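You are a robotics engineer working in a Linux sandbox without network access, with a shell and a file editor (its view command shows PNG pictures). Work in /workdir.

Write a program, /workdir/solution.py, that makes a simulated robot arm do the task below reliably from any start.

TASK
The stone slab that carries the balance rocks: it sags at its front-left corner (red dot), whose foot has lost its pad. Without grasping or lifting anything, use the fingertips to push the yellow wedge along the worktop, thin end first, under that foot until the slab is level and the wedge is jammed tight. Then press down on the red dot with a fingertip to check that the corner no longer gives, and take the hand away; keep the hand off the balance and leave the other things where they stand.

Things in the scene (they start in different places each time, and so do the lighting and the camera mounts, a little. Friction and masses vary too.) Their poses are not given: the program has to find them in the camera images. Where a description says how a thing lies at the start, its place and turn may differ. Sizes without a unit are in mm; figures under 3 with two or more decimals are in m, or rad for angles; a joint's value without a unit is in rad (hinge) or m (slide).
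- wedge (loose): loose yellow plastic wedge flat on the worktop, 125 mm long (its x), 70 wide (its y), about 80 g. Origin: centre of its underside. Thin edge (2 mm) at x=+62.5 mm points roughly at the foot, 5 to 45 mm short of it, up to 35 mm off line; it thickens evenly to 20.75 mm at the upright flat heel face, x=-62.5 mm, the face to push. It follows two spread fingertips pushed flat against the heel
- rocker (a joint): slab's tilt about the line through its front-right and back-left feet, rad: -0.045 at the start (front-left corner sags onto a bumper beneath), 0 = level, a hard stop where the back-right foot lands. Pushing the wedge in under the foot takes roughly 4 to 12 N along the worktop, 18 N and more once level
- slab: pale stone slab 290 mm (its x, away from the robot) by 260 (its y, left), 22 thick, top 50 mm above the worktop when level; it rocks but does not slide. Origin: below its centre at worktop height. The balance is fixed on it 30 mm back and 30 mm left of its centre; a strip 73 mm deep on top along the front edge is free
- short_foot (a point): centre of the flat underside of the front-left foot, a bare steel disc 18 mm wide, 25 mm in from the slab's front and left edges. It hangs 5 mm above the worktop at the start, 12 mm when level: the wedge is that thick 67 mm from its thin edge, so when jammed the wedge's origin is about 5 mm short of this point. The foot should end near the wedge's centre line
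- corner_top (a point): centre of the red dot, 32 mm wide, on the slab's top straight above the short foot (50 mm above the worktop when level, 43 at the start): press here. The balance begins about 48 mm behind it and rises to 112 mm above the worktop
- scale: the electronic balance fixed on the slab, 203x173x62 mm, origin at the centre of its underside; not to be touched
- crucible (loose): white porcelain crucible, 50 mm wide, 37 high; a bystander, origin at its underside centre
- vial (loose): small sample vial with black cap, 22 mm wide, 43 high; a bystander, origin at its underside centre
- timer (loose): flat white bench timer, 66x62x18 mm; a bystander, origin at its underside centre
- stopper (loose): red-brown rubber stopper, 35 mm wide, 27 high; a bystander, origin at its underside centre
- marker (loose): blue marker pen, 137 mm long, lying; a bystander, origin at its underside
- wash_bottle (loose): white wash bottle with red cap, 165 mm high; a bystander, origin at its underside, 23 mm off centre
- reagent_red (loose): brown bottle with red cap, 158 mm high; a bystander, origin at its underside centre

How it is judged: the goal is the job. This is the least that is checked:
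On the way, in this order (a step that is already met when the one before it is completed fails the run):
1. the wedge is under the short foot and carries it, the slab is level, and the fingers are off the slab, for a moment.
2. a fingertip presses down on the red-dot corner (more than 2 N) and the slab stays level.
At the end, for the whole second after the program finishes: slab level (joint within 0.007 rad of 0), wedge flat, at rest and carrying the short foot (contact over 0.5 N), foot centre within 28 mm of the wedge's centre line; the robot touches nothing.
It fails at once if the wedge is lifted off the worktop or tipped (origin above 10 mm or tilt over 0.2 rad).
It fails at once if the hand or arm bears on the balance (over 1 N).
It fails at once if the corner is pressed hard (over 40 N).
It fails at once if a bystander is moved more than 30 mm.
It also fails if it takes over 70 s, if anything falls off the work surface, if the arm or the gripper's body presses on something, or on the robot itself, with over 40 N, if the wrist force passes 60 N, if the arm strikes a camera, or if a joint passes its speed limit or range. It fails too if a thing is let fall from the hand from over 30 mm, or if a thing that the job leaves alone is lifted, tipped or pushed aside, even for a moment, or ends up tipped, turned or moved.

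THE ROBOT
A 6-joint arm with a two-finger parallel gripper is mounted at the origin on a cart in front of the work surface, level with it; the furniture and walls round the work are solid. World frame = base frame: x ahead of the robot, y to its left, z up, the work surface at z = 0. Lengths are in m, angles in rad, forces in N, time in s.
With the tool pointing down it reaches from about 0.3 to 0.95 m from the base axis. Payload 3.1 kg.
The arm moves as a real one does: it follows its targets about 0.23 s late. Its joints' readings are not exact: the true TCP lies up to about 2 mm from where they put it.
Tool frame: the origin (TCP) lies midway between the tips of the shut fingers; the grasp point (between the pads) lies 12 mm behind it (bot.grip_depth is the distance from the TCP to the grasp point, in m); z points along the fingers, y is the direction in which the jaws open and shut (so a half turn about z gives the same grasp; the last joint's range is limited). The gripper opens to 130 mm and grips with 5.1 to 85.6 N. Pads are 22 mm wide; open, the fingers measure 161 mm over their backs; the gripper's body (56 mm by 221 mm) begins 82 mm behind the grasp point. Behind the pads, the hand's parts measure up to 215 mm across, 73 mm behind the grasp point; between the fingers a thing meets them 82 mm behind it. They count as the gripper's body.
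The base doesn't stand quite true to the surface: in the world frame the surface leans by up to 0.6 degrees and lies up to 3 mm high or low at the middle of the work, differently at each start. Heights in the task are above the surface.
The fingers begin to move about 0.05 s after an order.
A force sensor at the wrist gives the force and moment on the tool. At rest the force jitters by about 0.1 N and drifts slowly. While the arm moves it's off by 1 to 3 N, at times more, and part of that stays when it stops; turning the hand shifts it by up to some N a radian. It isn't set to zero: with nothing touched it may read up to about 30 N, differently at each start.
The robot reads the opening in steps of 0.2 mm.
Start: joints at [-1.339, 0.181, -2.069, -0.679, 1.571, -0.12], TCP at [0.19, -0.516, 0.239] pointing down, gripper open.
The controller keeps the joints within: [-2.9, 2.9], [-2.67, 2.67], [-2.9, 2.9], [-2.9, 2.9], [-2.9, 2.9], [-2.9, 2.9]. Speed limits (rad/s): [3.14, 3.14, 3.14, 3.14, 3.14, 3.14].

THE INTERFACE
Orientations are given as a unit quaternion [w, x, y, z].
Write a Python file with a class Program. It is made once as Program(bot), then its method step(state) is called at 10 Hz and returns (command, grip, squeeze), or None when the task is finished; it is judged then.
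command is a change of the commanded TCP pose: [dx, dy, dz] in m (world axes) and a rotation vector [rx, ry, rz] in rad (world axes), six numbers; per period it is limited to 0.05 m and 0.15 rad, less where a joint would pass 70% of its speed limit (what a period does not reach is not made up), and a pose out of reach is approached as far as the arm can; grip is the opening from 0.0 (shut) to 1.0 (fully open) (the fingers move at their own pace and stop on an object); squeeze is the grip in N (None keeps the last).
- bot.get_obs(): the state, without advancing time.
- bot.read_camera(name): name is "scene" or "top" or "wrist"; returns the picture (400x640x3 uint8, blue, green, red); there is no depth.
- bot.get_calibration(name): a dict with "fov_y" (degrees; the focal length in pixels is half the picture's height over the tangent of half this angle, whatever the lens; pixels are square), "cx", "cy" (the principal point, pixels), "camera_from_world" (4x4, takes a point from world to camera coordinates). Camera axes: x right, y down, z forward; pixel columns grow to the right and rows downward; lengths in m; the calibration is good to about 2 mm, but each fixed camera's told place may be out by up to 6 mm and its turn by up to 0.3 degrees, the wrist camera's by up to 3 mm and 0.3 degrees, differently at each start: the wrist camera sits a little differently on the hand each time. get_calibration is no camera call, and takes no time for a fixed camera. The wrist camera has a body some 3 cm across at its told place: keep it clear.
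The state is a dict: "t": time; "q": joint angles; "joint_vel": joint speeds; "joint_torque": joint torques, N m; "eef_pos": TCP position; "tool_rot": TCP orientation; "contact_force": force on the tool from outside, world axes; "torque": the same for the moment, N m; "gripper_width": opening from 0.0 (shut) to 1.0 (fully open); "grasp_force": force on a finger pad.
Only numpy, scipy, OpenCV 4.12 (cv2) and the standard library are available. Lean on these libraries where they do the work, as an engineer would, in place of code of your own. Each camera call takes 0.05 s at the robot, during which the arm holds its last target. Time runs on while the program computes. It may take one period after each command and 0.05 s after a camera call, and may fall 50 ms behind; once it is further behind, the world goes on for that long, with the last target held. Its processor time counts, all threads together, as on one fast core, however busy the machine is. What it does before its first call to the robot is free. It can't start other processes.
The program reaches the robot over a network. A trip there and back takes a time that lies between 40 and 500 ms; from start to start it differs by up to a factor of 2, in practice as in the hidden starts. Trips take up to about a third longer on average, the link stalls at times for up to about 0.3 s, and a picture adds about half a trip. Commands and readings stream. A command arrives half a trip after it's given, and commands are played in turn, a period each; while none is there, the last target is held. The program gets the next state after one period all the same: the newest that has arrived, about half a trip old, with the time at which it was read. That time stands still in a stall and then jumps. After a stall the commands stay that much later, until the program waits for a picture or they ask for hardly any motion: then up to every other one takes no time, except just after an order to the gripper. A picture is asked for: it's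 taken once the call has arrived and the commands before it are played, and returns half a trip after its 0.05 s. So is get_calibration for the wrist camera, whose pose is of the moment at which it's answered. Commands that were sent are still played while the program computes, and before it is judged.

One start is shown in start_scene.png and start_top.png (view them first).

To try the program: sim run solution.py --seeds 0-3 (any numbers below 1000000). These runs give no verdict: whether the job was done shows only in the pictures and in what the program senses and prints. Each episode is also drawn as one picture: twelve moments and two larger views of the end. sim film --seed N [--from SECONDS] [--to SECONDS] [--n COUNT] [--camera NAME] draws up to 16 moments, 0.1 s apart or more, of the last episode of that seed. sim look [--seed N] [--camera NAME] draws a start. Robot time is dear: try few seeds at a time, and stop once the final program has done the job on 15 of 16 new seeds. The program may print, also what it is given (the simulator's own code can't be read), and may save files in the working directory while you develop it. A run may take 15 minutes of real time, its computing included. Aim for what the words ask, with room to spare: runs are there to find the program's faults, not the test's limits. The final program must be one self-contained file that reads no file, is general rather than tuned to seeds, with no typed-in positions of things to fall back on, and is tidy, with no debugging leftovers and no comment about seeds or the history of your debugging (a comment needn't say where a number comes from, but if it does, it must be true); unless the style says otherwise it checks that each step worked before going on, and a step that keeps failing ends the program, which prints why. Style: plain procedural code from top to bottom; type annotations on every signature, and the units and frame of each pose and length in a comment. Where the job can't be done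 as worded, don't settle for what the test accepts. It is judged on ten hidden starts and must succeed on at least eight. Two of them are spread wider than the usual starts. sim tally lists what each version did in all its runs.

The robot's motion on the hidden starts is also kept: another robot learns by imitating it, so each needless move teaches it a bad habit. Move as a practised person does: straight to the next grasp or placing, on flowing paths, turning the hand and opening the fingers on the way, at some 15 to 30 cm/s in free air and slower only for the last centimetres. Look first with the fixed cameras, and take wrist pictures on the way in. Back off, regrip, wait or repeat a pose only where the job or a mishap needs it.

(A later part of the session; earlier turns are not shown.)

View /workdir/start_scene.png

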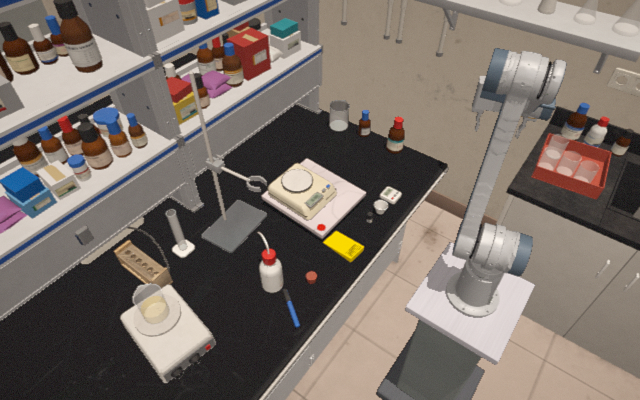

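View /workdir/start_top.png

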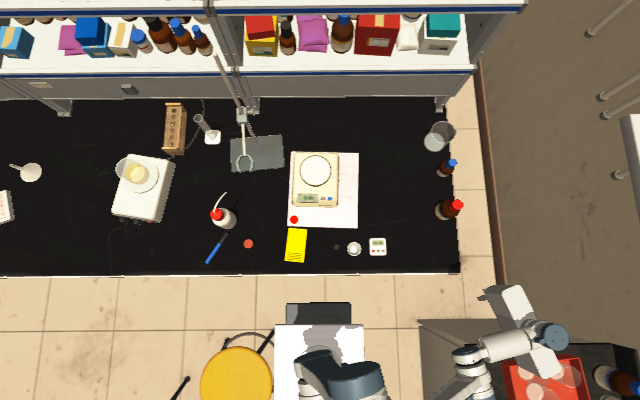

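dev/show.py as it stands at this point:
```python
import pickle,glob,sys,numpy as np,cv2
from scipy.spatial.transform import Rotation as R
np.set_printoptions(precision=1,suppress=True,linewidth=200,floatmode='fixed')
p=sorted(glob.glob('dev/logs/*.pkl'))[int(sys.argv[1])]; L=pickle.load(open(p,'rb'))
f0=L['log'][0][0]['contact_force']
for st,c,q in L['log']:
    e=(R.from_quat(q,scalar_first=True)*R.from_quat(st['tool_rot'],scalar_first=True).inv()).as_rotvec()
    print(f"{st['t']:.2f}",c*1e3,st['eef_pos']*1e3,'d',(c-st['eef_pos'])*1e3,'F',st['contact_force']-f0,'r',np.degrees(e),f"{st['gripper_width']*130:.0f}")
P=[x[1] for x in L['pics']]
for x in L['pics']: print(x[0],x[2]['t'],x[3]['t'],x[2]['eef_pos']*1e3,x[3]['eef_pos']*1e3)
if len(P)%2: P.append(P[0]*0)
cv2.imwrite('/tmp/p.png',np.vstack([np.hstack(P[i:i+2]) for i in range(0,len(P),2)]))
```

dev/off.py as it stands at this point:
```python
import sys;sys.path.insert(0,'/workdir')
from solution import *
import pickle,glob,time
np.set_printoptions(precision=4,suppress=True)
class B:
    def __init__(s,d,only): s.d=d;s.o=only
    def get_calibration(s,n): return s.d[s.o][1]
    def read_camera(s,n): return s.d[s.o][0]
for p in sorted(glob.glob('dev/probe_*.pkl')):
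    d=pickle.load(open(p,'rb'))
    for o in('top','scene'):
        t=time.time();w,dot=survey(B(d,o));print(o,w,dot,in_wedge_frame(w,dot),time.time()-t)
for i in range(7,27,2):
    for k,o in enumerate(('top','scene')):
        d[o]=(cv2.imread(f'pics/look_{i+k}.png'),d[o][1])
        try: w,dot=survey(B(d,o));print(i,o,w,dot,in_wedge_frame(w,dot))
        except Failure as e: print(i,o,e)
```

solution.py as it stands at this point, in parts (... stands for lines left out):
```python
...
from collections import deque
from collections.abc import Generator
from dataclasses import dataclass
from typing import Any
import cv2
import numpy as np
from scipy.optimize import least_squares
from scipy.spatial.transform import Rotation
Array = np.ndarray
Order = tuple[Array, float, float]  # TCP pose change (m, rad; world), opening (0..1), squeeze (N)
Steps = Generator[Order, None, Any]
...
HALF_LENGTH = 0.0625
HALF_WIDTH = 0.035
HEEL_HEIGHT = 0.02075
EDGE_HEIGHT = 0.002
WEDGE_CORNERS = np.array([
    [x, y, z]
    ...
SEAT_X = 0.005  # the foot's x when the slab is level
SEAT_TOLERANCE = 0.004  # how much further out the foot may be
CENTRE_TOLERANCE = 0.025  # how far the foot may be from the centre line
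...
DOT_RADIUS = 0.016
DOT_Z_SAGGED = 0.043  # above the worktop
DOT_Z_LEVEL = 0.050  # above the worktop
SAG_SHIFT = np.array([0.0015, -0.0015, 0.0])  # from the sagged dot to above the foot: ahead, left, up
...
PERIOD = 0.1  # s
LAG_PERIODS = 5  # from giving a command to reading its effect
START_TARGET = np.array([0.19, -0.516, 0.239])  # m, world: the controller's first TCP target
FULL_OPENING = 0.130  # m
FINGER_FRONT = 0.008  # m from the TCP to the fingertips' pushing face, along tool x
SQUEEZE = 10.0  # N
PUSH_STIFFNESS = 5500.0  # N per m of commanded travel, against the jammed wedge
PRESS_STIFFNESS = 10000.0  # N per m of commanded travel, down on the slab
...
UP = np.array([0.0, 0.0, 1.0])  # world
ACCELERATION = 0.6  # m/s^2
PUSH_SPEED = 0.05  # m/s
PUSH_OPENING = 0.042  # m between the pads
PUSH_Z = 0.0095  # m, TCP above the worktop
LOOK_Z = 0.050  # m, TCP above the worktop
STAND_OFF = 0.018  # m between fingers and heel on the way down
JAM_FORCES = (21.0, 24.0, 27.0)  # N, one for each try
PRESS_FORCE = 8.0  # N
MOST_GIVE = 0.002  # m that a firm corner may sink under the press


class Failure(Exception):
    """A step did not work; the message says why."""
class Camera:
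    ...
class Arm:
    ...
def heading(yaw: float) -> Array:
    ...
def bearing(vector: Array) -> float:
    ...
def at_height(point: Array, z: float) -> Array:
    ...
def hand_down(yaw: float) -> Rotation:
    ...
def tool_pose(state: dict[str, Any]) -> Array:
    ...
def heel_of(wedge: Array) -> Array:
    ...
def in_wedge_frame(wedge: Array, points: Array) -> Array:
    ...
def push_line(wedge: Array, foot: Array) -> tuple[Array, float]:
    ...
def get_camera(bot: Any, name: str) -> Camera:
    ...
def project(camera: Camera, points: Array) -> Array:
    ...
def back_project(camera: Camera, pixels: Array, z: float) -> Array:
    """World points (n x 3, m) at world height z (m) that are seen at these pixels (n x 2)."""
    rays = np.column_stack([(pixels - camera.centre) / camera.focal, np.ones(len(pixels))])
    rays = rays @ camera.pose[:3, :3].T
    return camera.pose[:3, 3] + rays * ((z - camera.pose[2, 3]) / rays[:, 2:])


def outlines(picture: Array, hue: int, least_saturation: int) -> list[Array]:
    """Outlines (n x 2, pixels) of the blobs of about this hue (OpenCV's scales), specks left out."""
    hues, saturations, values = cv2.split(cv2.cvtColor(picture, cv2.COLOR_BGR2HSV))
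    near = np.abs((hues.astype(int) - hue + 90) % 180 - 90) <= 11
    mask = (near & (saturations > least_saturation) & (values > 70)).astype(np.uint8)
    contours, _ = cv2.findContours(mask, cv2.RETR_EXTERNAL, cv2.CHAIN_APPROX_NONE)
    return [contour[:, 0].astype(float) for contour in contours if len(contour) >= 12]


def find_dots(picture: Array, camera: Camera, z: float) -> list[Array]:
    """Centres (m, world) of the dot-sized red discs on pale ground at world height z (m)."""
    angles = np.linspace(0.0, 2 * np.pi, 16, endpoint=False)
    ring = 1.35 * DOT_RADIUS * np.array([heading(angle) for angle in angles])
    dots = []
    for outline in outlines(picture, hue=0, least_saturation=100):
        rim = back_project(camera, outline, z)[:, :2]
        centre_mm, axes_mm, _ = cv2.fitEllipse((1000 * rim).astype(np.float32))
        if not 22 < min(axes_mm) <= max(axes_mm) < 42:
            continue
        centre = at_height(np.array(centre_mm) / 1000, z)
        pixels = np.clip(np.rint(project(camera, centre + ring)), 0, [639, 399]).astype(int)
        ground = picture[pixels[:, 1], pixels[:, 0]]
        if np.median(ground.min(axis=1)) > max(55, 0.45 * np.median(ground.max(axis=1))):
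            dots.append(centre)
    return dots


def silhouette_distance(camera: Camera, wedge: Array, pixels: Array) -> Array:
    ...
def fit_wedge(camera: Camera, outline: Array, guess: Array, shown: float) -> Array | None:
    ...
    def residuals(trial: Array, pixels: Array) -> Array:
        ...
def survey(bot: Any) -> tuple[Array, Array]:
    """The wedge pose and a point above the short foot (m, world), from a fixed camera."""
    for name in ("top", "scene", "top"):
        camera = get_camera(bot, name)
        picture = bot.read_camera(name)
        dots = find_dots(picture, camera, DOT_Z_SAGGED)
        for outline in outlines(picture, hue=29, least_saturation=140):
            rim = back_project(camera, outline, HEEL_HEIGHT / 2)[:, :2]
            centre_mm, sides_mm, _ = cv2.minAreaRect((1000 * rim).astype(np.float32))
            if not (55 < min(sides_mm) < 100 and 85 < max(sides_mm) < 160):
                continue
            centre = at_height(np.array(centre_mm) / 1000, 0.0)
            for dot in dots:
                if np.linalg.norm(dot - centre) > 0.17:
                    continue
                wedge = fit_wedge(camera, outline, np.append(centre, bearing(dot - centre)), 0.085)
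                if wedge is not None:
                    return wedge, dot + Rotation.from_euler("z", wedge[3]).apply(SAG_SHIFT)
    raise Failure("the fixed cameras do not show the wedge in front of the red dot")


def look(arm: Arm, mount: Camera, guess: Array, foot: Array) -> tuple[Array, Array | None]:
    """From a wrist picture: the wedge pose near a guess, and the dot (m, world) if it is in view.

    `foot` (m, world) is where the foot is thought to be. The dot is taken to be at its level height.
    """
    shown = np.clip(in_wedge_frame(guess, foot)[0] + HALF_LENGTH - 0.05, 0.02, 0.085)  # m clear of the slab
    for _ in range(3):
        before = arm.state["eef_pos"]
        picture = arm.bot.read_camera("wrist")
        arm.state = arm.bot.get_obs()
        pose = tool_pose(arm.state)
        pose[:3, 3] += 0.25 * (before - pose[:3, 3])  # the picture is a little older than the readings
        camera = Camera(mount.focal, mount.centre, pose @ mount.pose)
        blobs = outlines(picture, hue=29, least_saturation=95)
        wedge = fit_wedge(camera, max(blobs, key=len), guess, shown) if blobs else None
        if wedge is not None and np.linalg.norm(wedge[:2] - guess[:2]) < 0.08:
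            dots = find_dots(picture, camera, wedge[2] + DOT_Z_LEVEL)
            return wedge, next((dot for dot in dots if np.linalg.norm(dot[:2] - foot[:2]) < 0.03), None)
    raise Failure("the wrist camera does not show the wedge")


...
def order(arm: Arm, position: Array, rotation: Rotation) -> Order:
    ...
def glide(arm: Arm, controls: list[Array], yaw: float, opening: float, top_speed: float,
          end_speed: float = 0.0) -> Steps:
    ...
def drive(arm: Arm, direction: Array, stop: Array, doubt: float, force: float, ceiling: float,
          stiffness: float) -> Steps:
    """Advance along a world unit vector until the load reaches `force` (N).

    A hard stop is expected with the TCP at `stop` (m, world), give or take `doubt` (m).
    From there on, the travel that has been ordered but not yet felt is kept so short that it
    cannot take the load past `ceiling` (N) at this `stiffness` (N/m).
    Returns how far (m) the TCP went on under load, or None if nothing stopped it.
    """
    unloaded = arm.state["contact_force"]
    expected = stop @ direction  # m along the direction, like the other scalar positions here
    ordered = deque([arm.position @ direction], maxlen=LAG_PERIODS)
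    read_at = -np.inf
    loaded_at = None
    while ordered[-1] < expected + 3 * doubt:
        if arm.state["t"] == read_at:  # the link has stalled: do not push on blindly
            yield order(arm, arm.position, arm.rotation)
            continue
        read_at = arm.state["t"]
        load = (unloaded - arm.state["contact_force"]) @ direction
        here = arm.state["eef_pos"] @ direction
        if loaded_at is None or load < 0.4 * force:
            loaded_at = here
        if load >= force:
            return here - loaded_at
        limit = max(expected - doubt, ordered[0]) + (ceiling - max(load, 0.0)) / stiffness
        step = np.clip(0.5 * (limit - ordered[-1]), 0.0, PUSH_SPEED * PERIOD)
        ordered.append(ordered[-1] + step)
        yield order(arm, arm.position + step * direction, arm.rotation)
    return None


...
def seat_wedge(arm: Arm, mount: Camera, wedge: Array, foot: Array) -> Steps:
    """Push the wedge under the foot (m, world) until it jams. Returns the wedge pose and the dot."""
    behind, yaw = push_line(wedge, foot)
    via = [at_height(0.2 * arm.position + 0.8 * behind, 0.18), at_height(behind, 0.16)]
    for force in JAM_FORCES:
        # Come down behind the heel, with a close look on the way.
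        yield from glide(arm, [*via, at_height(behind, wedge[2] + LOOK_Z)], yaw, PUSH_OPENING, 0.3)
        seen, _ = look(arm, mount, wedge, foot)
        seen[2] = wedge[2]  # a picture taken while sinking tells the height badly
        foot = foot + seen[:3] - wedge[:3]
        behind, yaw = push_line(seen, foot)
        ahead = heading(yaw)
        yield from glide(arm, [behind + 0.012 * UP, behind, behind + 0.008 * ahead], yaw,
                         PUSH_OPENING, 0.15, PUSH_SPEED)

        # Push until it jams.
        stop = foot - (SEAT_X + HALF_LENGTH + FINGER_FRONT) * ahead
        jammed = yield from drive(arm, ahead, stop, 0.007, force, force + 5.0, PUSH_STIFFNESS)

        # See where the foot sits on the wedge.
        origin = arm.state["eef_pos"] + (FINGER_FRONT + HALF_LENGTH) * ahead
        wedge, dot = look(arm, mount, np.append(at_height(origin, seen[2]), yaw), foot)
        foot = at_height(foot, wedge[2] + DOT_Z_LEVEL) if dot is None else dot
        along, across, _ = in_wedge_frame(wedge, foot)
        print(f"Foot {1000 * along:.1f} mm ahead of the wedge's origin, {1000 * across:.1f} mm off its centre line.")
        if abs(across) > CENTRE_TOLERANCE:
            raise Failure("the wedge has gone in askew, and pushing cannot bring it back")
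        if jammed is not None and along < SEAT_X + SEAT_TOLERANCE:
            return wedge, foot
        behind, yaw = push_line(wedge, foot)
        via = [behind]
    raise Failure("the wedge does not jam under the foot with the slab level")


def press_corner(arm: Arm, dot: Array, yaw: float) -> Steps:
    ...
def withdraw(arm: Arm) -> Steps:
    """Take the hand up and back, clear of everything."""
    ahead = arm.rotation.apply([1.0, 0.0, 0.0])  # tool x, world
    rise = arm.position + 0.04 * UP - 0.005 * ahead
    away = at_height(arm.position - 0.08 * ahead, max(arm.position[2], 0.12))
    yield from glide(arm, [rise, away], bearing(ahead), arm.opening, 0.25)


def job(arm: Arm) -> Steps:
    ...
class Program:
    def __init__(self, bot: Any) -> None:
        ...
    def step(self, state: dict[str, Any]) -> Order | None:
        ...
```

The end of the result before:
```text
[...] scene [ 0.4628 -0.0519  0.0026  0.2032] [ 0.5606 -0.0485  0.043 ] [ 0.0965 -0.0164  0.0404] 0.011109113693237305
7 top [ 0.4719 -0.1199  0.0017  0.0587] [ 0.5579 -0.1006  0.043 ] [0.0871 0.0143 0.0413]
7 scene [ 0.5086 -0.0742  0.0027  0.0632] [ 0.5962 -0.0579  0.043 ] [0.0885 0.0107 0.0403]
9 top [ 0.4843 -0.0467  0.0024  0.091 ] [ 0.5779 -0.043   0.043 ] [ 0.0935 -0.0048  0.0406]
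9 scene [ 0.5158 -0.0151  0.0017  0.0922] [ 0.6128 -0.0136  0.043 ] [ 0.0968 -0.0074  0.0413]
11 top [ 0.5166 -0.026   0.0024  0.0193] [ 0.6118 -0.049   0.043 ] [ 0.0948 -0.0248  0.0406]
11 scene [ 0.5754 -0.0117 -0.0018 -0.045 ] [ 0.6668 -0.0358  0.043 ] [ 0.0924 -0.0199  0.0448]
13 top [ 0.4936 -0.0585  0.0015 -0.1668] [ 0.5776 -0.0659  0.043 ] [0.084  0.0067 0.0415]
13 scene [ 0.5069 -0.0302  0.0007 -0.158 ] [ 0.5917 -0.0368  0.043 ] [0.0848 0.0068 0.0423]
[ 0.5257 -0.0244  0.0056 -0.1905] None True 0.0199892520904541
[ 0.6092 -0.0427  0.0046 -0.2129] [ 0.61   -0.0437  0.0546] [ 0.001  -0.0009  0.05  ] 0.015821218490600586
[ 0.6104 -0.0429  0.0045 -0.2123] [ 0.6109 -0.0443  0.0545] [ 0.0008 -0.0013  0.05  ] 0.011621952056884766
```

```bash
cd /workdir; python3 - <<'E'
s=open('solution.py').read()
s=s.replace("""                if wedge is not None:
                    return wedge, dot +""","""                if wedge is not None:
                    wedge[2] = 0.0  # a far camera cannot tell the height
                    return wedge, dot +""")
open('solution.py','w').write(s)
E
cat solution.py dev/tail.py > dev/logged.py; sim run dev/logged.py --seeds 1-3; python3 dev/show.py -1 | tail -n +26
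```

View /tmp/p.png

```text
seed 1: ran (6.12 s)
  peaks (forces smoothed over 0.04 s; joint_speed as a share of its limit): {'wrist_N': 1.02, 'joint_speed': 0.41}
  printed:
    Stopped: the wrist camera does not show the wedge.
    /workdir/dev/logs/1799213385302372682.pkl
seed 2: ran (14.33 s)
  peaks (forces smoothed over 0.04 s; joint_speed as a share of its limit): {'wrist_N': 35.3, 'joint_speed': 0.34}
  printed:
     look [ 475.2 -122.6    2.3   33.8] None guess [ 485.6 -115.9    0.    45.9] [88.9 13.9] cpu 0.016
     drive 3.7-8.4 past stop 7.2 z 8.8 [-21.4  -0.4  20.5] 0.001616920433988811
     look [ 565.6 -102.2   -0.   123.3] (array([ 566.5, -101. ,   50. ]), array([1.1, 1.1])) guess [ 565.7 -104.8    0.   132.5] [-2.2  0.5] cpu 0.015
    Foot 1.1 mm ahead of the wedge's origin, 1.1 mm off its centre line.
     drive 9.8-11.6 past stop -0.2 z 50.2 [-11.2   3.6  13.1] 0.00019913261770916624
    The corner is firm: it gave 0.2 mm.
     look [ 5.657e+02 -1.017e+02 -1.000e-01  1.402e+02] (array([ 566.7, -101.5,   49.9]), array([1., 0.])) guess [ 565.6 -102.2   -0.   123.3] [1.1 1.1] cpu 0.014
    Done: the wedge has stayed in its seat.
    /workdir/dev/logs/1799213385331016874.pkl
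seed 3: ran (13.43 s)
  peaks (forces smoothed over 0.04 s; joint_speed as a share of its limit): {'wrist_N': 36.27, 'joint_speed': 0.33}
  printed:
     look [ 4.945e+02 -4.080e+01  3.000e-01  9.410e+01] None guess [497.3 -43.2   0.   97.7] [94.9 -5.3] cpu 0.016
     drive 3.5-7.8 past stop 3.8 z 8.7 [-21.7  -0.8  23.6] 0.001729464442171258
     look [590.3 -33.6  -1.1  62. ] (array([592. , -34.7,  48.9]), array([ 1.6, -1.3])) guess [588.3 -37.3   0.   62.4] [1.2 0.3] cpu 0.016
    Foot 1.6 mm ahead of the wedge's origin, -1.3 mm off its centre line.
     drive 9.1-10.8 past stop -0.2 z 49.1 [-11.8   2.2  12.4] 8.661829587927605e-05
    The corner is firm: it gave 0.1 mm.
     look [589.4 -34.2  -5.3  61. ] (array([591.4, -35.3,  44.7]), array([ 1.9, -1.3])) guess [590.3 -33.6  -1.1  62. ] [ 1.6 -1.3] cpu 0.014
    Done: the wedge has stayed in its seat.
    /workdir/dev/logs/1799213385361375809.pkl
seed 1 drawn, picture: /workdir/pics/film_7_1.png
seed 2 drawn, picture: /workdir/pics/film_7_2.png
seed 3 drawn, picture: /workdir/pics/film_7_3.png
3 run
3.13 [407.0 -50.1  39.2] [408.6 -50.5  54.3] d [ -1.6   0.4 -15.1] F [-0.4 -0.2 -0.5] r [-0.1  0.2 -0.2] 42
3.24 [406.3 -49.1  26.1] [408.4 -50.5  51.9] d [ -2.0   1.4 -25.8] F [-0.3 -0.5 -0.4] r [-0.1  0.2 -0.2] 42
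3.33 [407.7 -48.3  13.6] [408.2 -50.7  50.5] d [ -0.5   2.3 -36.8] F [-0.3 -0.4 -0.1] r [-0.0  0.1 -0.1] 42
3.42 [413.2 -47.9   9.5] [408.0 -50.7  48.4] d [  5.2   2.8 -38.9] F [-0.4 -0.2  0.4] r [-0.0  0.1 -0.1] 42
3.53 [418.2 -47.6   9.5] [407.5 -50.6  42.0] d [ 10.7   3.0 -32.5] F [-0.5  0.1  0.4] r [-0.0  0.1 -0.0] 42
3.62 [423.2 -47.3   9.5] [407.2 -50.1  33.8] d [ 16.0   2.8 -24.3] F [-0.5 -0.6 -0.1] r [-0.0  0.1  0.0] 42
3.73 [428.2 -47.0   9.5] [407.6 -49.4  22.6] d [ 20.5   2.4 -13.1] F [ 0.4 -0.1  0.0] r [-0.0 -0.0  0.1] 42
3.83 [433.2 -46.7   9.5] [408.7 -48.9  15.0] d [24.5  2.3 -5.5] F [-0.7  0.4 -1.0] r [-0.1 -0.2  0.2] 42
3.91 [438.2 -46.3   9.5] [412.0 -49.3  12.1] d [26.2  2.9 -2.6] F [-0.4  0.2 -0.9] r [-0.0 -0.2  0.2] 42
4.03 [443.2 -46.0   9.5] [418.6 -49.8  10.9] d [24.6  3.8 -1.4] F [-0.2 -0.3 -0.4] r [0.3 0.1 0.2] 42
4.14 [448.2 -45.7   9.5] [423.9 -48.4   9.0] d [24.2  2.7  0.5] F [-0.5 -0.2 -0.6] r [ 0.2 -0.1  0.1] 42
4.24 [453.1 -45.4   9.5] [428.7 -47.5   8.3] d [24.4  2.1  1.2] F [-0.6 -0.1 -0.1] r [ 0.1 -0.1  0.1] 42
4.33 [458.1 -45.1   9.5] [433.3 -47.0   8.4] d [24.9  1.9  1.1] F [-1.1 -0.8 -0.6] r [ 0.1 -0.1  0.1] 42
4.44 [463.1 -44.8   9.5] [438.5 -46.4   8.5] d [24.7  1.6  1.0] F [-0.9 -0.1 -0.3] r [ 0.0 -0.1  0.0] 42
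4.53 [468.1 -44.5   9.5] [443.0 -46.0   8.7] d [25.1  1.6  0.8] F [-1.0 -0.0 -0.8] r [ 0.0 -0.0  0.0] 42
4.63 [473.1 -44.2   9.5] [448.0 -45.7   8.8] d [25.1  1.5  0.7] F [-1.0  0.3 -0.5] r [ 0.0 -0.0  0.0] 42
4.73 [478.1 -43.8   9.5] [453.0 -45.3   8.8] d [25.1  1.4  0.7] F [-0.6  0.1 -0.7] r [ 0.0 -0.0  0.0] 42
4.83 [483.1 -43.5   9.5] [458.0 -44.9   8.9] d [25.1  1.4  0.6] F [-0.8  0.5 -0.7] r [ 0.0 -0.0  0.0] 42
4.93 [488.1 -43.2   9.5] [463.0 -44.7   8.9] d [25.1  1.4  0.6] F [-0.7  0.1 -0.6] r [ 0.0 -0.0  0.0] 42
5.03 [493.1 -42.9   9.5] [467.3 -44.6   8.9] d [25.8  1.6  0.6] F [-3.7 -0.2  3.0] r [ 0.0 -0.0  0.1] 42
5.13 [498.1 -42.6   9.5] [472.6 -44.5   8.9] d [25.5  1.9  0.6] F [-3.4 -0.2  3.0] r [ 0.0 -0.0  0.1] 42
5.22 [503.0 -42.3   9.5] [476.9 -44.4   9.0] d [26.2  2.2  0.5] F [-3.9 -0.5  3.3] r [ 0.0 -0.0  0.1] 42
5.34 [507.1 -42.0   9.5] [483.2 -44.3   9.0] d [23.9  2.3  0.5] F [-3.8 -0.2  3.3] r [ 0.0 -0.0  0.1] 42
5.44 [509.2 -41.9   9.5] [488.2 -44.2   8.9] d [21.0  2.3  0.6] F [-3.5 -0.2  3.6] r [ 0.0 -0.0  0.2] 42
5.54 [510.3 -41.8   9.5] [493.2 -44.1   8.9] d [17.0  2.3  0.6] F [-3.3 -0.2  2.7] r [ 0.0 -0.0  0.2] 42
5.64 [510.8 -41.8   9.5] [498.2 -43.6   9.0] d [12.6  1.8  0.5] F [-2.9 -0.7  1.9] r [ 0.0 -0.0  0.2] 42
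5.73 [511.2 -41.8   9.5] [502.3 -43.1   9.1] d [8.9 1.3 0.4] F [-2.3 -0.4  0.5] r [0.0 0.0 0.1] 42
5.83 [511.4 -41.8   9.5] [505.4 -42.6   9.2] d [6.1 0.8 0.3] F [-1.5 -0.2 -1.6] r [-0.0  0.0  0.1] 42
5.92 [512.5 -41.7   9.5] [507.7 -42.3   9.3] d [4.8 0.6 0.2] F [-2.1  0.1 -2.0] r [-0.0  0.0  0.1] 42
6.04 [513.6 -41.6   9.5] [509.4 -42.1   9.5] d [4.2 0.5 0.0] F [-1.9 -0.1 -1.6] r [0.0 0.0 0.1] 42
6.12 [514.5 -41.6   9.5] [510.1 -42.1   9.6] d [ 4.3  0.5 -0.1] F [-1.7 -0.0 -1.8] r [0.0 0.1 0.1] 42
6.23 [515.0 -41.5   9.5] [510.8 -42.1   9.6] d [ 4.2  0.5 -0.1] F [-2.5 -0.1 -0.0] r [0.0 0.1 0.1] 42
6.34 [515.4 -41.5   9.5] [511.7 -42.1   9.6] d [ 3.7  0.5 -0.1] F [-2.7 -0.1  1.4] r [0.0 0.1 0.1] 42
6.42 [516.1 -41.5   9.5] [512.5 -42.1   9.6] d [ 3.6  0.6 -0.1] F [-3.1 -0.2  2.5] r [0.0 0.1 0.1] 42
6.53 [517.0 -41.4   9.5] [513.4 -42.0   9.4] d [3.6 0.6 0.1] F [-3.3 -0.1  2.8] r [0.0 0.1 0.1] 42
6.62 [517.9 -41.4   9.5] [513.9 -41.9   9.3] d [3.9 0.6 0.2] F [-3.0 -0.0  3.0] r [0.0 0.0 0.1] 42
6.73 [518.5 -41.3   9.5] [514.5 -41.9   9.2] d [4.0 0.6 0.3] F [-3.1 -0.1  3.0] r [-0.0  0.0  0.1] 42
6.84 [519.0 -41.3   9.5] [515.1 -41.8   9.1] d [3.9 0.6 0.4] F [-3.5 -0.2  2.7] r [-0.0  0.0  0.1] 42
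6.94 [519.6 -41.3   9.5] [515.8 -41.8   9.0] d [3.8 0.5 0.5] F [-4.0 -0.3  3.4] r [-0.0  0.0  0.1] 42
7.01 [520.2 -41.2   9.5] [516.2 -41.8   9.0] d [4.0 0.5 0.5] F [-5.7 -0.6  5.5] r [-0.0 -0.0  0.1] 42
7.13 [520.6 -41.2   9.5] [516.7 -41.7   9.0] d [3.9 0.5 0.5] F [-9.1 -1.0  9.0] r [ 0.0 -0.0  0.1] 42
7.24 [521.0 -41.2   9.5] [517.0 -41.7   8.9] d [4.0 0.5 0.6] F [-11.0  -0.9  11.4] r [ 0.0 -0.1  0.1] 42
7.32 [521.2 -41.2   9.5] [517.1 -41.7   8.9] d [4.0 0.5 0.6] F [-13.7  -0.7  14.3] r [ 0.0 -0.1  0.1] 42
7.44 [521.3 -41.1   9.5] [517.4 -41.7   8.8] d [3.9 0.5 0.7] F [-16.6  -0.7  17.6] r [ 0.0 -0.1  0.1] 42
7.54 [521.5 -41.1   9.5] [517.6 -41.7   8.8] d [3.9 0.6 0.7] F [-17.7  -0.8  18.2] r [ 0.0 -0.2  0.1] 42
7.63 [521.8 -41.1   9.5] [517.7 -41.7   8.7] d [4.1 0.6 0.8] F [-18.4  -0.9  18.8] r [ 0.0 -0.2  0.1] 42
7.74 [521.9 -41.1   9.5] [517.8 -41.7   8.7] d [4.1 0.6 0.8] F [-21.1  -0.9  22.5] r [ 0.1 -0.2  0.1] 42
7.84 [519.0 -41.3  10.5] [517.9 -41.7   8.7] d [1.1 0.4 1.8] F [-22.2  -0.7  24.0] r [ 0.1 -0.2  0.1] 42
8.25 [514.6 -41.5  18.3] [518.1 -41.7   8.5] d [-3.5  0.1  9.8] F [-24.5  -0.8  26.1] r [ 0.1 -0.3  0.1] 42
8.35 [514.1 -41.5  33.4] [518.1 -41.7   8.5] d [-4.0  0.2 24.9] F [-24.7  -0.8  26.4] r [ 0.1 -0.3  0.1] 42
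8.45 [520.2 -40.9  52.2] [518.1 -41.7   8.5] d [ 2.1  0.8 43.6] F [-24.8  -0.8  26.5] r [ 0.1 -0.3  0.1] 42
8.55 [532.2 -39.9  68.1] [517.9 -41.6   8.9] d [14.2  1.8 59.3] F [-5.4 -3.1 -2.9] r [ 0.0 -0.3  0.1] 42
8.65 [548.9 -38.4  78.9] [517.7 -41.1  13.5] d [31.2  2.6 65.4] F [ 0.2  0.3 -0.9] r [-0.0 -0.1  0.0] 42
8.74 [568.5 -36.7  81.8] [516.7 -41.0  22.6] d [51.8  4.2 59.2] F [ 0.2  0.1 -0.9] r [-0.0 -0.1  0.0] 42
8.84 [584.9 -35.3  75.0] [517.2 -40.9  35.5] d [67.7  5.5 39.5] F [-1.8  0.2 -0.9] r [-0.1 -0.3 -0.0] 30
8.95 [591.2 -34.8  64.9] [525.4 -40.7  51.6] d [65.8  5.9 13.3] F [-0.6 -0.3 -0.0] r [-0.0 -0.2  0.1] 5
9.03 [592.0 -34.7  58.9] [534.3 -40.1  61.4] d [57.6  5.4 -2.5] F [-0.2  0.1  0.2] r [-0.0 -0.1  0.1] 1
9.13 [592.0 -34.7  54.9] [551.0 -38.6  71.2] d [ 41.0   3.8 -16.3] F [-0.5 -0.3  0.0] r [-0.0 -0.1  0.0] 0
9.23 [592.0 -34.7  53.0] [567.5 -36.3  74.9] d [ 24.5   1.6 -21.9] F [0.5 0.0 0.8] r [ 0.0  0.2 -0.1] 0
9.35 [592.0 -34.7  52.0] [580.9 -33.4  70.4] d [ 11.0  -1.3 -18.5] F [0.2 0.4 0.1] r [-0.3  0.2 -0.1] 0
9.44 [592.0 -34.7  51.4] [585.6 -33.4  64.2] d [  6.4  -1.3 -12.7] F [-0.4 -0.0 -0.5] r [-0.2 -0.1 -0.0] 0
9.55 [592.0 -34.7  51.2] [588.5 -33.9  58.3] d [ 3.5 -0.9 -7.2] F [-0.2 -0.4 -0.2] r [-0.2 -0.2  0.0] 0
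9.64 [592.0 -34.7  51.1] [589.9 -34.3  55.3] d [ 2.1 -0.5 -4.2] F [-0.4  0.2 -0.5] r [-0.1 -0.1  0.0] 0
9.75 [592.0 -34.7  51.0] [590.7 -34.6  53.0] d [ 1.2 -0.2 -2.0] F [-0.1 -0.2 -0.1] r [-0.1 -0.1  0.1] 0
9.85 [592.0 -34.7  50.5] [591.2 -34.7  51.9] d [ 0.8 -0.0 -1.4] F [-0.3 -0.2 -0.3] r [-0.0 -0.0  0.1] 0
9.95 [592.0 -34.7  50.0] [591.4 -34.8  51.2] d [ 0.6  0.1 -1.3] F [-0.3 -0.2 -0.0] r [-0.0 -0.0  0.1] 0
10.03 [592.0 -34.7  49.6] [591.4 -34.9  51.0] d [ 0.5  0.1 -1.4] F [-0.4  0.0 -0.1] r [-0.0 -0.0  0.1] 0
10.15 [592.0 -34.7  49.3] [591.5 -34.9  50.7] d [ 0.4  0.2 -1.4] F [-0.4 -0.1 -0.1] r [-0.0  0.0  0.1] 0
10.24 [592.0 -34.7  49.2] [591.6 -34.9  50.4] d [ 0.4  0.2 -1.3] F [-0.2 -0.3 -0.2] r [-0.0  0.0  0.1] 0
10.33 [592.0 -34.7  48.8] [591.7 -35.0  50.0] d [ 0.3  0.2 -1.2] F [-0.4 -0.2 -0.2] r [-0.0  0.0  0.1] 0
10.45 [592.0 -34.7  48.4] [591.8 -35.0  49.6] d [ 0.2  0.2 -1.2] F [-0.7 -0.1 -0.3] r [0.0 0.0 0.1] 0
10.54 [592.0 -34.7  48.0] [591.9 -35.0  49.3] d [ 0.1  0.3 -1.3] F [-0.5  0.0 -0.0] r [0.0 0.0 0.1] 0
10.65 [592.0 -34.7  47.8] [591.9 -35.0  49.2] d [ 0.1  0.3 -1.4] F [-3.6  0.5  3.0] r [0.0 0.0 0.1] 0
10.73 [592.0 -34.7  47.8] [591.9 -35.0  49.1] d [ 0.0  0.3 -1.3] F [-6.9  1.0  6.7] r [0.0 0.1 0.1] 0
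10.85 [591.5 -34.8  50.6] [592.0 -35.0  49.1] d [-0.4  0.3  1.5] F [-12.3   1.9  12.4] r [0.0 0.1 0.1] 0
10.93 [589.3 -34.9  58.7] [592.0 -35.0  49.1] d [-2.7  0.1  9.6] F [-16.0   2.5  16.3] r [0.0 0.1 0.1] 0
11.03 [582.8 -35.3  70.9] [592.0 -35.0  49.0] d [-9.2 -0.3 21.9] F [-17.6   2.8  18.6] r [0.0 0.1 0.1] 0
11.08 [570.0 -36.1  85.4] [592.0 -35.0  49.0] d [-21.9  -1.1  36.3] F [-17.8   2.9  19.0] r [0.0 0.1 0.1] 0
11.25 [551.5 -37.3  99.5] [592.3 -35.1  49.5] d [-40.8  -2.1  50.0] F [ 1.9  0.5 -0.7] r [0.0 0.2 0.1] 0
11.35 [534.8 -38.3 109.3] [591.3 -35.6  53.1] d [-56.5  -2.7  56.2] F [ 0.2  0.1 -0.9] r [0.1 0.1 0.1] 0
11.45 [522.3 -39.1 115.4] [587.6 -35.5  60.5] d [-65.2  -3.6  54.9] F [-0.2  0.1 -1.0] r [0.0 0.0 0.1] 0
11.55 [514.8 -39.5 118.9] [580.1 -35.6  71.8] d [-65.4  -3.9  47.1] F [ 0.5 -0.1 -0.4] r [0.0 0.1 0.1] 0
11.62 [512.1 -39.7 120.0] [571.6 -35.9  81.6] d [-59.4  -3.8  38.4] F [ 0.5  0.7 -0.7] r [0.0 0.1 0.0] 0
11.73 [512.1 -39.7 120.0] [556.1 -37.0  95.2] d [-43.9  -2.7  24.8] F [ 0.1  0.2 -0.6] r [0.0 0.2 0.0] 0
top 0.075 0.3333 [ 190.6 -515.3  238.0] [ 190.6 -515.3  238.0]
wrist 2.725 3.0333 [403.4 -67.0 102.0] [408.4 -51.3  58.8]
wrist 7.8417 8.15 [517.9 -41.7   8.7] [518.1 -41.7   8.5]
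wrist 11.7333 12.0583 [556.1 -37.0  95.2] [519.0 -40.0 116.8]
```

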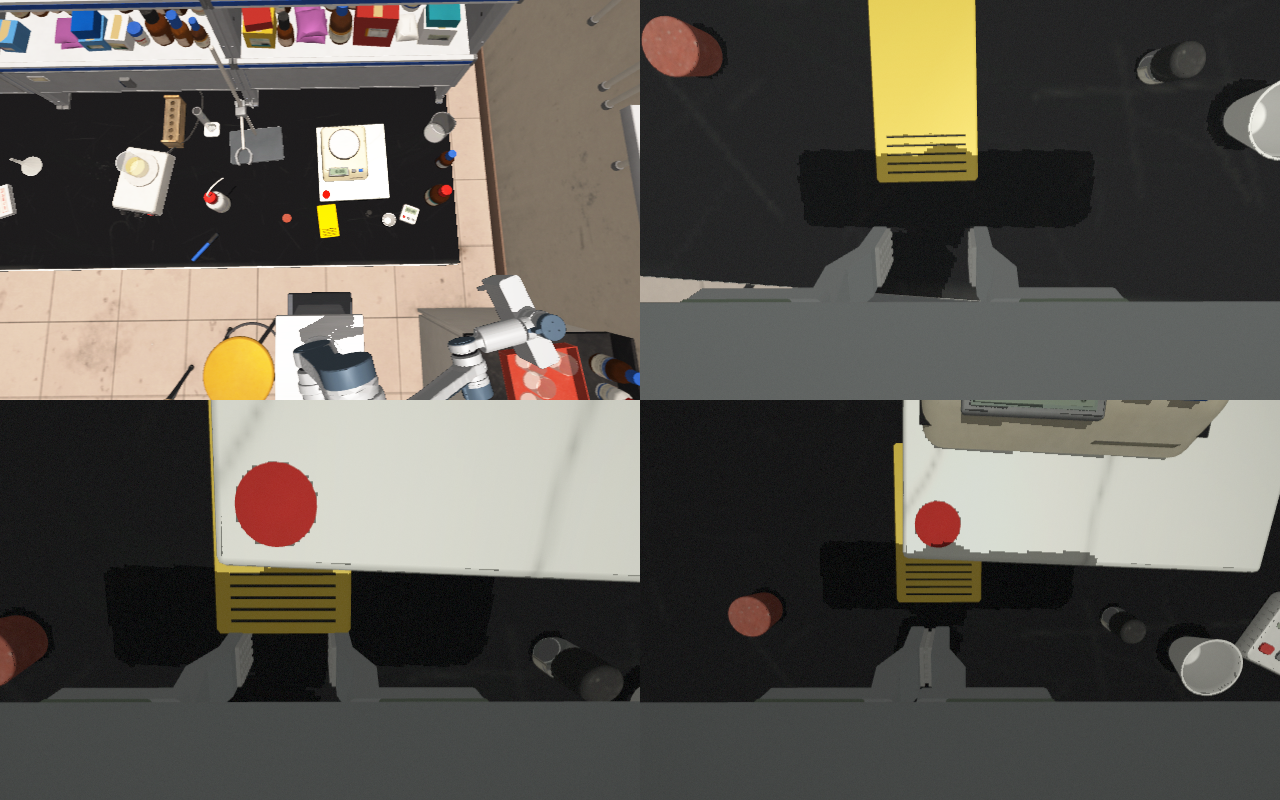

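```bash
cd /workdir; python3 dev/show.py -3 | tail -n 5; python3 - <<'E'
import pickle,glob,numpy as np,cv2
for f in sorted(glob.glob('dev/logs/*.pkl')):
  L=pickle.load(open(f,'rb'))
  for n,p,_,_ in L['pics'][1:]:
    h=cv2.cvtColor(p,cv2.COLOR_BGR2HSV)
    print(f[-8:],[h[y,x].tolist() for y,x in((50,290),(170,243),(215,225),(100,275),(100,170))])
E
```

View /tmp/p.png

```text
4.63 [288.4 -75.0 120.0] [326.5 -71.7 100.6] d [-38.1  -3.3  19.4] F [ 0.3 -1.1  0.4] r [ 0.1  0.1 -0.2] 42
top 0.0917 0.3667 [ 188.2 -514.1  236.1] [ 188.2 -514.1  236.1]
wrist 2.7833 3.1167 [365.1 -80.5  99.7] [368.4 -66.1  56.9]
wrist 3.1167 3.4333 [368.4 -66.1  56.9] [367.7 -67.9  50.5]
wrist 3.4333 3.7333 [367.7 -67.9  50.5] [367.5 -67.5  49.7]
2871.pkl [[26, 148, 233], [90, 31, 25], [98, 27, 38], [26, 145, 236], [135, 27, 38]]
1309.pkl [[27, 149, 231], [96, 49, 26], [114, 53, 24], [27, 147, 234], [105, 13, 39]]
1309.pkl [[28, 14, 216], [30, 16, 178], [26, 172, 139], [1, 191, 178], [90, 26, 30]]
1309.pkl [[30, 13, 217], [135, 23, 22], [105, 35, 29], [30, 14, 219], [90, 9, 29]]
2682.pkl [[26, 154, 232], [21, 105, 51], [0, 0, 22], [27, 153, 231], [165, 16, 32]]
2682.pkl [[26, 155, 231], [19, 108, 59], [20, 55, 28], [27, 152, 232], [60, 7, 35]]
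2682.pkl [[26, 153, 232], [22, 111, 60], [20, 29, 26], [27, 152, 231], [12, 34, 37]]
6874.pkl [[26, 151, 235], [45, 27, 38], [120, 8, 34], [26, 145, 236], [50, 23, 34]]
6874.pkl [[14, 19, 203], [15, 21, 168], [27, 141, 232], [2, 188, 201], [120, 7, 36]]
6874.pkl [[15, 16, 218], [165, 16, 32], [165, 33, 31], [15, 19, 218], [90, 16, 31]]
5809.pkl [[25, 149, 236], [24, 164, 143], [168, 53, 24], [25, 143, 240], [0, 0, 37]]
5809.pkl [[30, 12, 216], [25, 155, 202], [23, 168, 108], [1, 186, 170], [0, 0, 26]]
5809.pkl [[35, 14, 217], [170, 59, 13], [150, 20, 25], [33, 13, 208], [120, 18, 29]]
```

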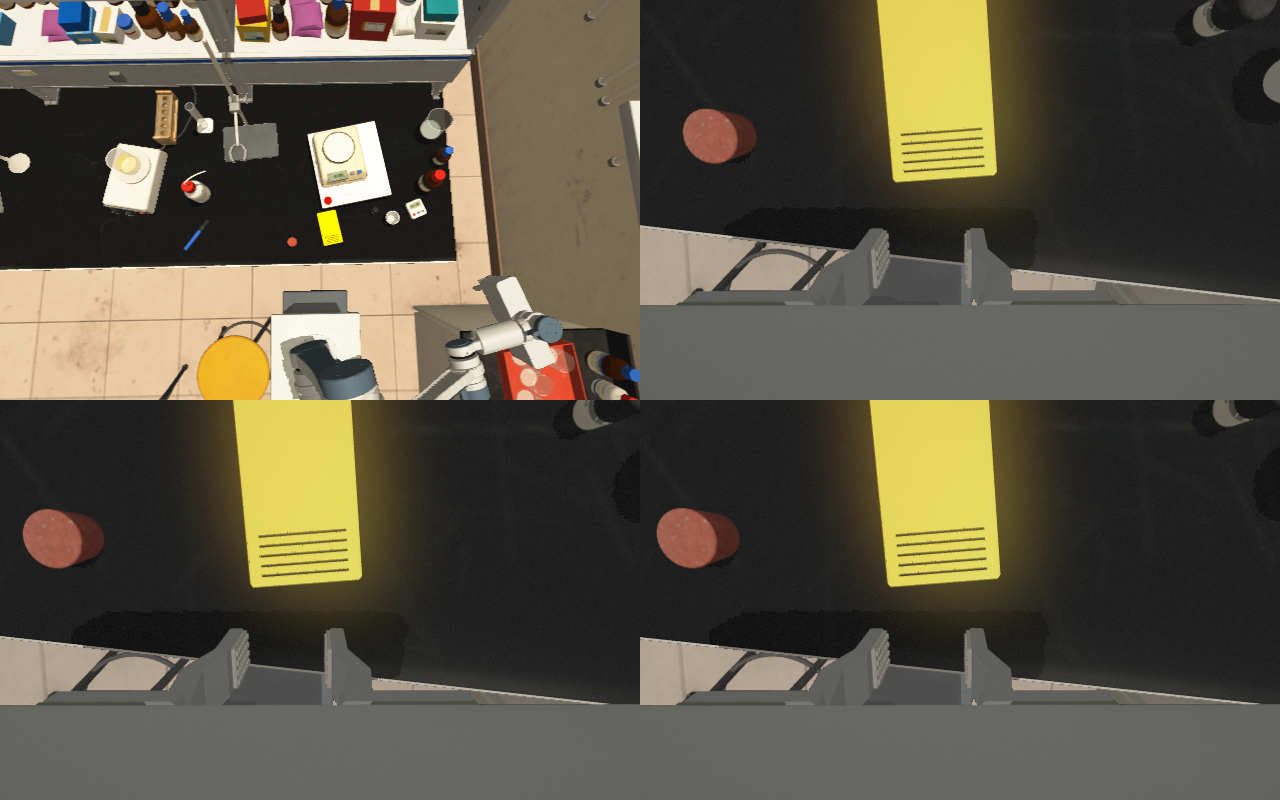

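```bash
cd /workdir; python3 - <<'E'
s=open('solution.py').read()
a=s.index("def outlines(");b=s.index("def find_dots(")
s=s[:a]+'''def colour_mask(picture: Array, hue: int, least_saturation: int) -> Array:
    """Mask (0 or 1) of the pixels of about this hue, on OpenCV's scales."""
    hues, saturations, values = cv2.split(cv2.cvtColor(picture, cv2.COLOR_BGR2HSV))
    near = np.abs((hues.astype(np.int16) - hue + 90) % 180 - 90) <= 11
    return (near & (saturations > least_saturation) & (values > 50)).astype(np.uint8)


def outlines(mask: Array) -> list[Array]:
    """Outlines (n x 2, pixels) of the blobs in a mask, specks left out."""
    contours, _ = cv2.findContours(mask, cv2.RETR_EXTERNAL, cv2.CHAIN_APPROX_NONE)
    return [contour[:, 0] for contour in contours if len(contour) >= 12]


def yellow_outlines(picture: Array, least_saturation: int) -> list[Array]:
    """Convex outlines (n x 2, pixels) of the yellow things, longest first.

    They go round the sharp edges of each blob, so that neither glow nor shadow shifts them.
    """
    mask = colour_mask(picture, 29, least_saturation)
    blue, green, red = cv2.split(picture.astype(np.int16))
    yellowness = np.minimum(red, green) - blue
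    window = np.ones((5, 5), np.uint8)
    low, high = cv2.erode(yellowness, window), cv2.dilate(yellowness, window)
    sharp = (high - low > 28) & (2 * yellowness > high + low)
    _, blobs = cv2.connectedComponents(mask)
    edges: dict[int, list[Array]] = {}
    for edge in outlines(mask * sharp):
        edges.setdefault(blobs[edge[0, 1], edge[0, 0]], []).append(edge)
    hulls = np.zeros_like(mask)
    for pieces in edges.values():
        cv2.fillConvexPoly(hulls, cv2.convexHull(np.vstack(pieces)), 1)
    return sorted(outlines(hulls), key=len, reverse=True)


'''+s[b:]
s=s.replace("outlines(picture, hue=0, least_saturation=100)","outlines(colour_mask(picture, hue=0, least_saturation=100))")
s=s.replace("outlines(picture, hue=29, least_saturation=140)","yellow_outlines(picture, least_saturation=140)")
s=s.replace("outlines(picture, hue=29, least_saturation=95)","yellow_outlines(picture, least_saturation=95)")
s=s.replace("max(blobs, key=len)","blobs[0]")
s=s.replace('''        limit = max(expected - doubt, ordered[0]) + (ceiling - max(load, 0.0)) / stiffness
        step = np.clip(0.5 * (limit - ordered[-1]), 0.0, PUSH_SPEED * PERIOD)
''','''        room = max(expected - doubt, ordered[0]) + (ceiling - max(load, 0.0)) / stiffness - ordered[-1]
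        approach = np.clip(0.5 * (expected - doubt - ordered[-1]) + creep, creep, PUSH_SPEED * PERIOD)
        step = np.clip(room, 0.0, approach)
''')
s=s.replace('''    ordered = deque(''','''    creep = ceiling / stiffness / (LAG_PERIODS + 1)  # m per period
    ordered = deque(''')
s=s.replace("stop, 0.007, force, force + 5.0","stop, 0.005, force, force + 4.0")
s=s.replace("expected + 3 * doubt","expected + OVERRUN")
s=s.replace("JAM_FORCES =","OVERRUN = 0.02  # m past an expected stop at which the search for it ends\nJAM_FORCES =")
s=s.replace("arm.position - 0.08 * ahead","arm.position - 0.06 * ahead")
open('solution.py','w').write(s)
E
python3 dev/off.py
cat > dev/off2.py <<'E'
import sys;sys.path.insert(0,'/workdir')
from solution import *
import pickle,glob,time
np.set_printoptions(precision=1,suppress=True)
class B:
    def get_calibration(s,n): return L['cal'][n]
    def read_camera(s,n): return s.im
    def get_obs(s): return s.p[3]
for f in sorted(glob.glob('dev/logs/*.pkl'))[int(sys.argv[1]):]:
    L=pickle.load(open(f,'rb'));print(f)
    b=B();m=get_camera(b,'wrist');m.pose=np.linalg.inv(tool_pose(L['log'][0][0]))@m.pose
    b.im=L['pics'][0][1];w0,foot=survey(b)
    for p in L['pics'][1:]:
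        g=w0.copy();ft=foot
        if np.linalg.norm(p[3]['eef_pos'][:2]-foot[:2])<.13: g[3]=bearing(foot-heel_of(w0));g[:2]=foot[:2]
        for gain in (1,.6,1.25):
            b.p=p;b.im=cv2.convertScaleAbs(p[1],alpha=gain);t=time.process_time()
            try: w,d=look(Arm(b,p[2],0,0,0),m,g,foot);print('  ',gain,w*1e3,None if d is None else in_wedge_frame(w,d)[:2]*1e3,f'{time.process_time()-t:.3f}',end=' |')
            except Failure as e: print(gain,e,end='|')
        print()
E
python3 dev/off2.py 1
```

```text
top [ 0.5345 -0.0221  0.     -0.1707] [ 0.6166 -0.0435  0.043 ] [ 0.0845 -0.0071  0.043 ] 0.018484830856323242
scene [ 0.5219 -0.0222  0.     -0.1729] [ 0.6037 -0.0427  0.043 ] [ 0.0841 -0.0062  0.043 ] 0.010118484497070312
top [ 0.4571 -0.0522  0.      0.2015] [ 0.5543 -0.0478  0.043 ] [ 0.0961 -0.0152  0.043 ] 0.00910496711730957
scene [ 0.4638 -0.0514  0.      0.1875] [ 0.5606 -0.0485  0.043 ] [ 0.0957 -0.0152  0.043 ] 0.009643316268920898
7 top [ 0.4717 -0.1197  0.      0.0576] [ 0.5579 -0.1006  0.043 ] [0.0872 0.0141 0.043 ]
7 scene [ 0.509  -0.0755  0.      0.035 ] [ 0.5962 -0.0579  0.043 ] [0.0877 0.0146 0.043 ]
9 top [ 0.484  -0.0465  0.      0.096 ] [ 0.5779 -0.043   0.043 ] [ 0.0938 -0.0055  0.043 ]
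9 scene [ 0.5176 -0.0156  0.      0.0874] [ 0.6128 -0.0137  0.043 ] [ 0.095  -0.0063  0.043 ]
11 top [ 0.5157 -0.0265  0.     -0.0237] [ 0.6118 -0.049   0.043 ] [ 0.0966 -0.0202  0.043 ]
11 scene [ 0.5781 -0.0101  0.     -0.0296] [ 0.6668 -0.0358  0.043 ] [ 0.0895 -0.023   0.043 ]
13 top [ 0.4939 -0.0583  0.     -0.1759] [ 0.5775 -0.0659  0.043 ] [0.0836 0.0072 0.043 ]
13 scene [ 0.5121 -0.0306  0.     -0.1265] [ 0.5918 -0.0368  0.043 ] [0.0798 0.004  0.043 ]
15 top [ 0.4764  0.0169  0.     -0.0254] [0.5624 0.0019 0.043 ] [ 0.0864 -0.0128  0.043 ]
15 scene [0.489  0.0281 0.     0.084 ] [0.5765 0.0253 0.043 ] [ 0.0869 -0.0101  0.043 ]
17 top [ 0.5148  0.0728  0.     -0.0074] [0.6023 0.0818 0.043 ] [0.0875 0.0096 0.043 ]
17 scene [0.5263 0.1001 0.     0.0452] [0.6086 0.1154 0.043 ] [0.0829 0.0116 0.043 ]
19 top [0.4582 0.0091 0.     0.0575] [0.5507 0.03   0.043 ] [0.0936 0.0156 0.043 ]
19 scene [ 0.4883  0.0505  0.     -0.0092] [0.5785 0.0631 0.043 ] [0.0901 0.0133 0.043 ]
21 top [ 0.4916 -0.0119  0.     -0.0897] [ 0.5812 -0.033   0.043 ] [ 0.0911 -0.013   0.043 ]
21 scene [0.5347 0.051  0.     0.0606] [0.6259 0.0464 0.043 ] [ 0.0907 -0.0101  0.043 ]
23 top [ 0.5331 -0.0555  0.     -0.143 ] [ 0.6295 -0.076   0.043 ] [ 0.0983 -0.0065  0.043 ]
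23 scene [ 0.5604 -0.0519  0.     -0.1907] [ 0.658  -0.0745  0.043 ] [ 0.1001 -0.0037  0.043 ]
25 top [ 0.4726 -0.037   0.     -0.0706] [ 0.5576 -0.0384  0.043 ] [0.0849 0.0046 0.043 ]
25 scene [ 0.5366 -0.0202  0.     -0.0755] [ 0.621  -0.0217  0.043 ] [0.0842 0.0049 0.043 ]
dev/logs/1799213134010861309.pkl
   1 [ 525.7  -24.6    6.  -194.1] None 0.015 |   0.6 [ 525.8  -24.6    5.9 -193.3] None 0.014 |   1.25 [ 525.7  -24.6    6.  -194. ] None 0.014 |
   1 [ 609.1  -42.5    5.4 -208.2] [ 1.2 -1.1] 0.014 |   0.6 [ 609.2  -42.7    4.6 -215.6] [ 1.  -0.9] 0.014 |   1.25 [ 609.1  -42.5    5.4 -208.2] [ 1.2 -1.1] 0.014 |
   1 [ 609.9  -42.4    4.  -204.2] [ 1.5 -1.7] 0.014 |   0.6 [ 610.4  -43.1    4.1 -215.8] [ 0.8 -1. ] 0.013 |   1.25 [ 609.9  -42.4    4.  -204.2] [ 1.5 -1.7] 0.013 |
dev/logs/1799213385302372682.pkl
   1 [458.  -60.6   4.3 182.7] None 0.014 |   0.6 [458.  -60.6   4.3 182.7] None 0.013 |   1.25 [458.  -60.6   4.3 182.5] None 0.014 |
   1 [458.3 -60.3   4.6 180.4] None 0.015 |   0.6 [458.3 -60.4   4.7 180.4] None 0.015 |   1.25 [458.3 -60.4   4.7 180.2] None 0.015 |
   1 [458.8 -59.    4.4 183.2] None 0.015 |   0.6 [458.8 -59.    4.5 183. ] None 0.015 |   1.25 [458.8 -59.    4.5 183. ] None 0.015 |
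dev/logs/1799213385331016874.pkl
   1 [ 475.4 -122.7    2.8   34.1] None 0.013 |   0.6 [ 475.4 -122.7    2.8   34.1] None 0.013 |   1.25 [ 475.3 -122.7    3.    34.5] None 0.013 |
   1 [ 565.4 -102.    -0.   127.7] [1.2 0.9] 0.011 |   0.6 [ 565.7 -101.8   -0.1  130.8] [0.9 0.7] 0.012 |   1.25 [ 565.4 -102.    -0.   127.7] [1.2 0.9] 0.012 |
   1 [ 565.3 -102.3   -3.3  122.8] [1.4 0.8] 0.012 |   0.6 [ 565.3 -102.3   -3.3  122.8] [1.4 0.8] 0.013 |   1.25 [ 565.3 -102.3   -3.3  122.8] [1.4 0.8] 0.013 |
dev/logs/1799213385361375809.pkl
   1 [494.5 -40.9   0.9  92.7] None 0.012 |   0.6 [494.7 -41.    0.8  89.8] None 0.012 |   1.25 [494.5 -40.9   0.8  92.7] None 0.012 |
   1 [590.2 -33.1  -0.2  70.7] [ 1.7 -1.9] 0.013 |   0.6 [590.4 -33.5  -1.   61.3] [ 1.6 -1.3] 0.013 |   1.25 [590.2 -33.3  -0.1  65.9] [ 1.7 -1.7] 0.013 |
   1 [590.2 -34.2  -2.1  61.2] [ 1.2 -1.4] 0.011 |   0.6 [589.6 -34.1  -4.5  61.3] [ 2.2 -1.3] 0.011 |   1.25 [589.5 -33.7  -2.3  70.8] [ 1.9 -2. ] 0.013 |
```

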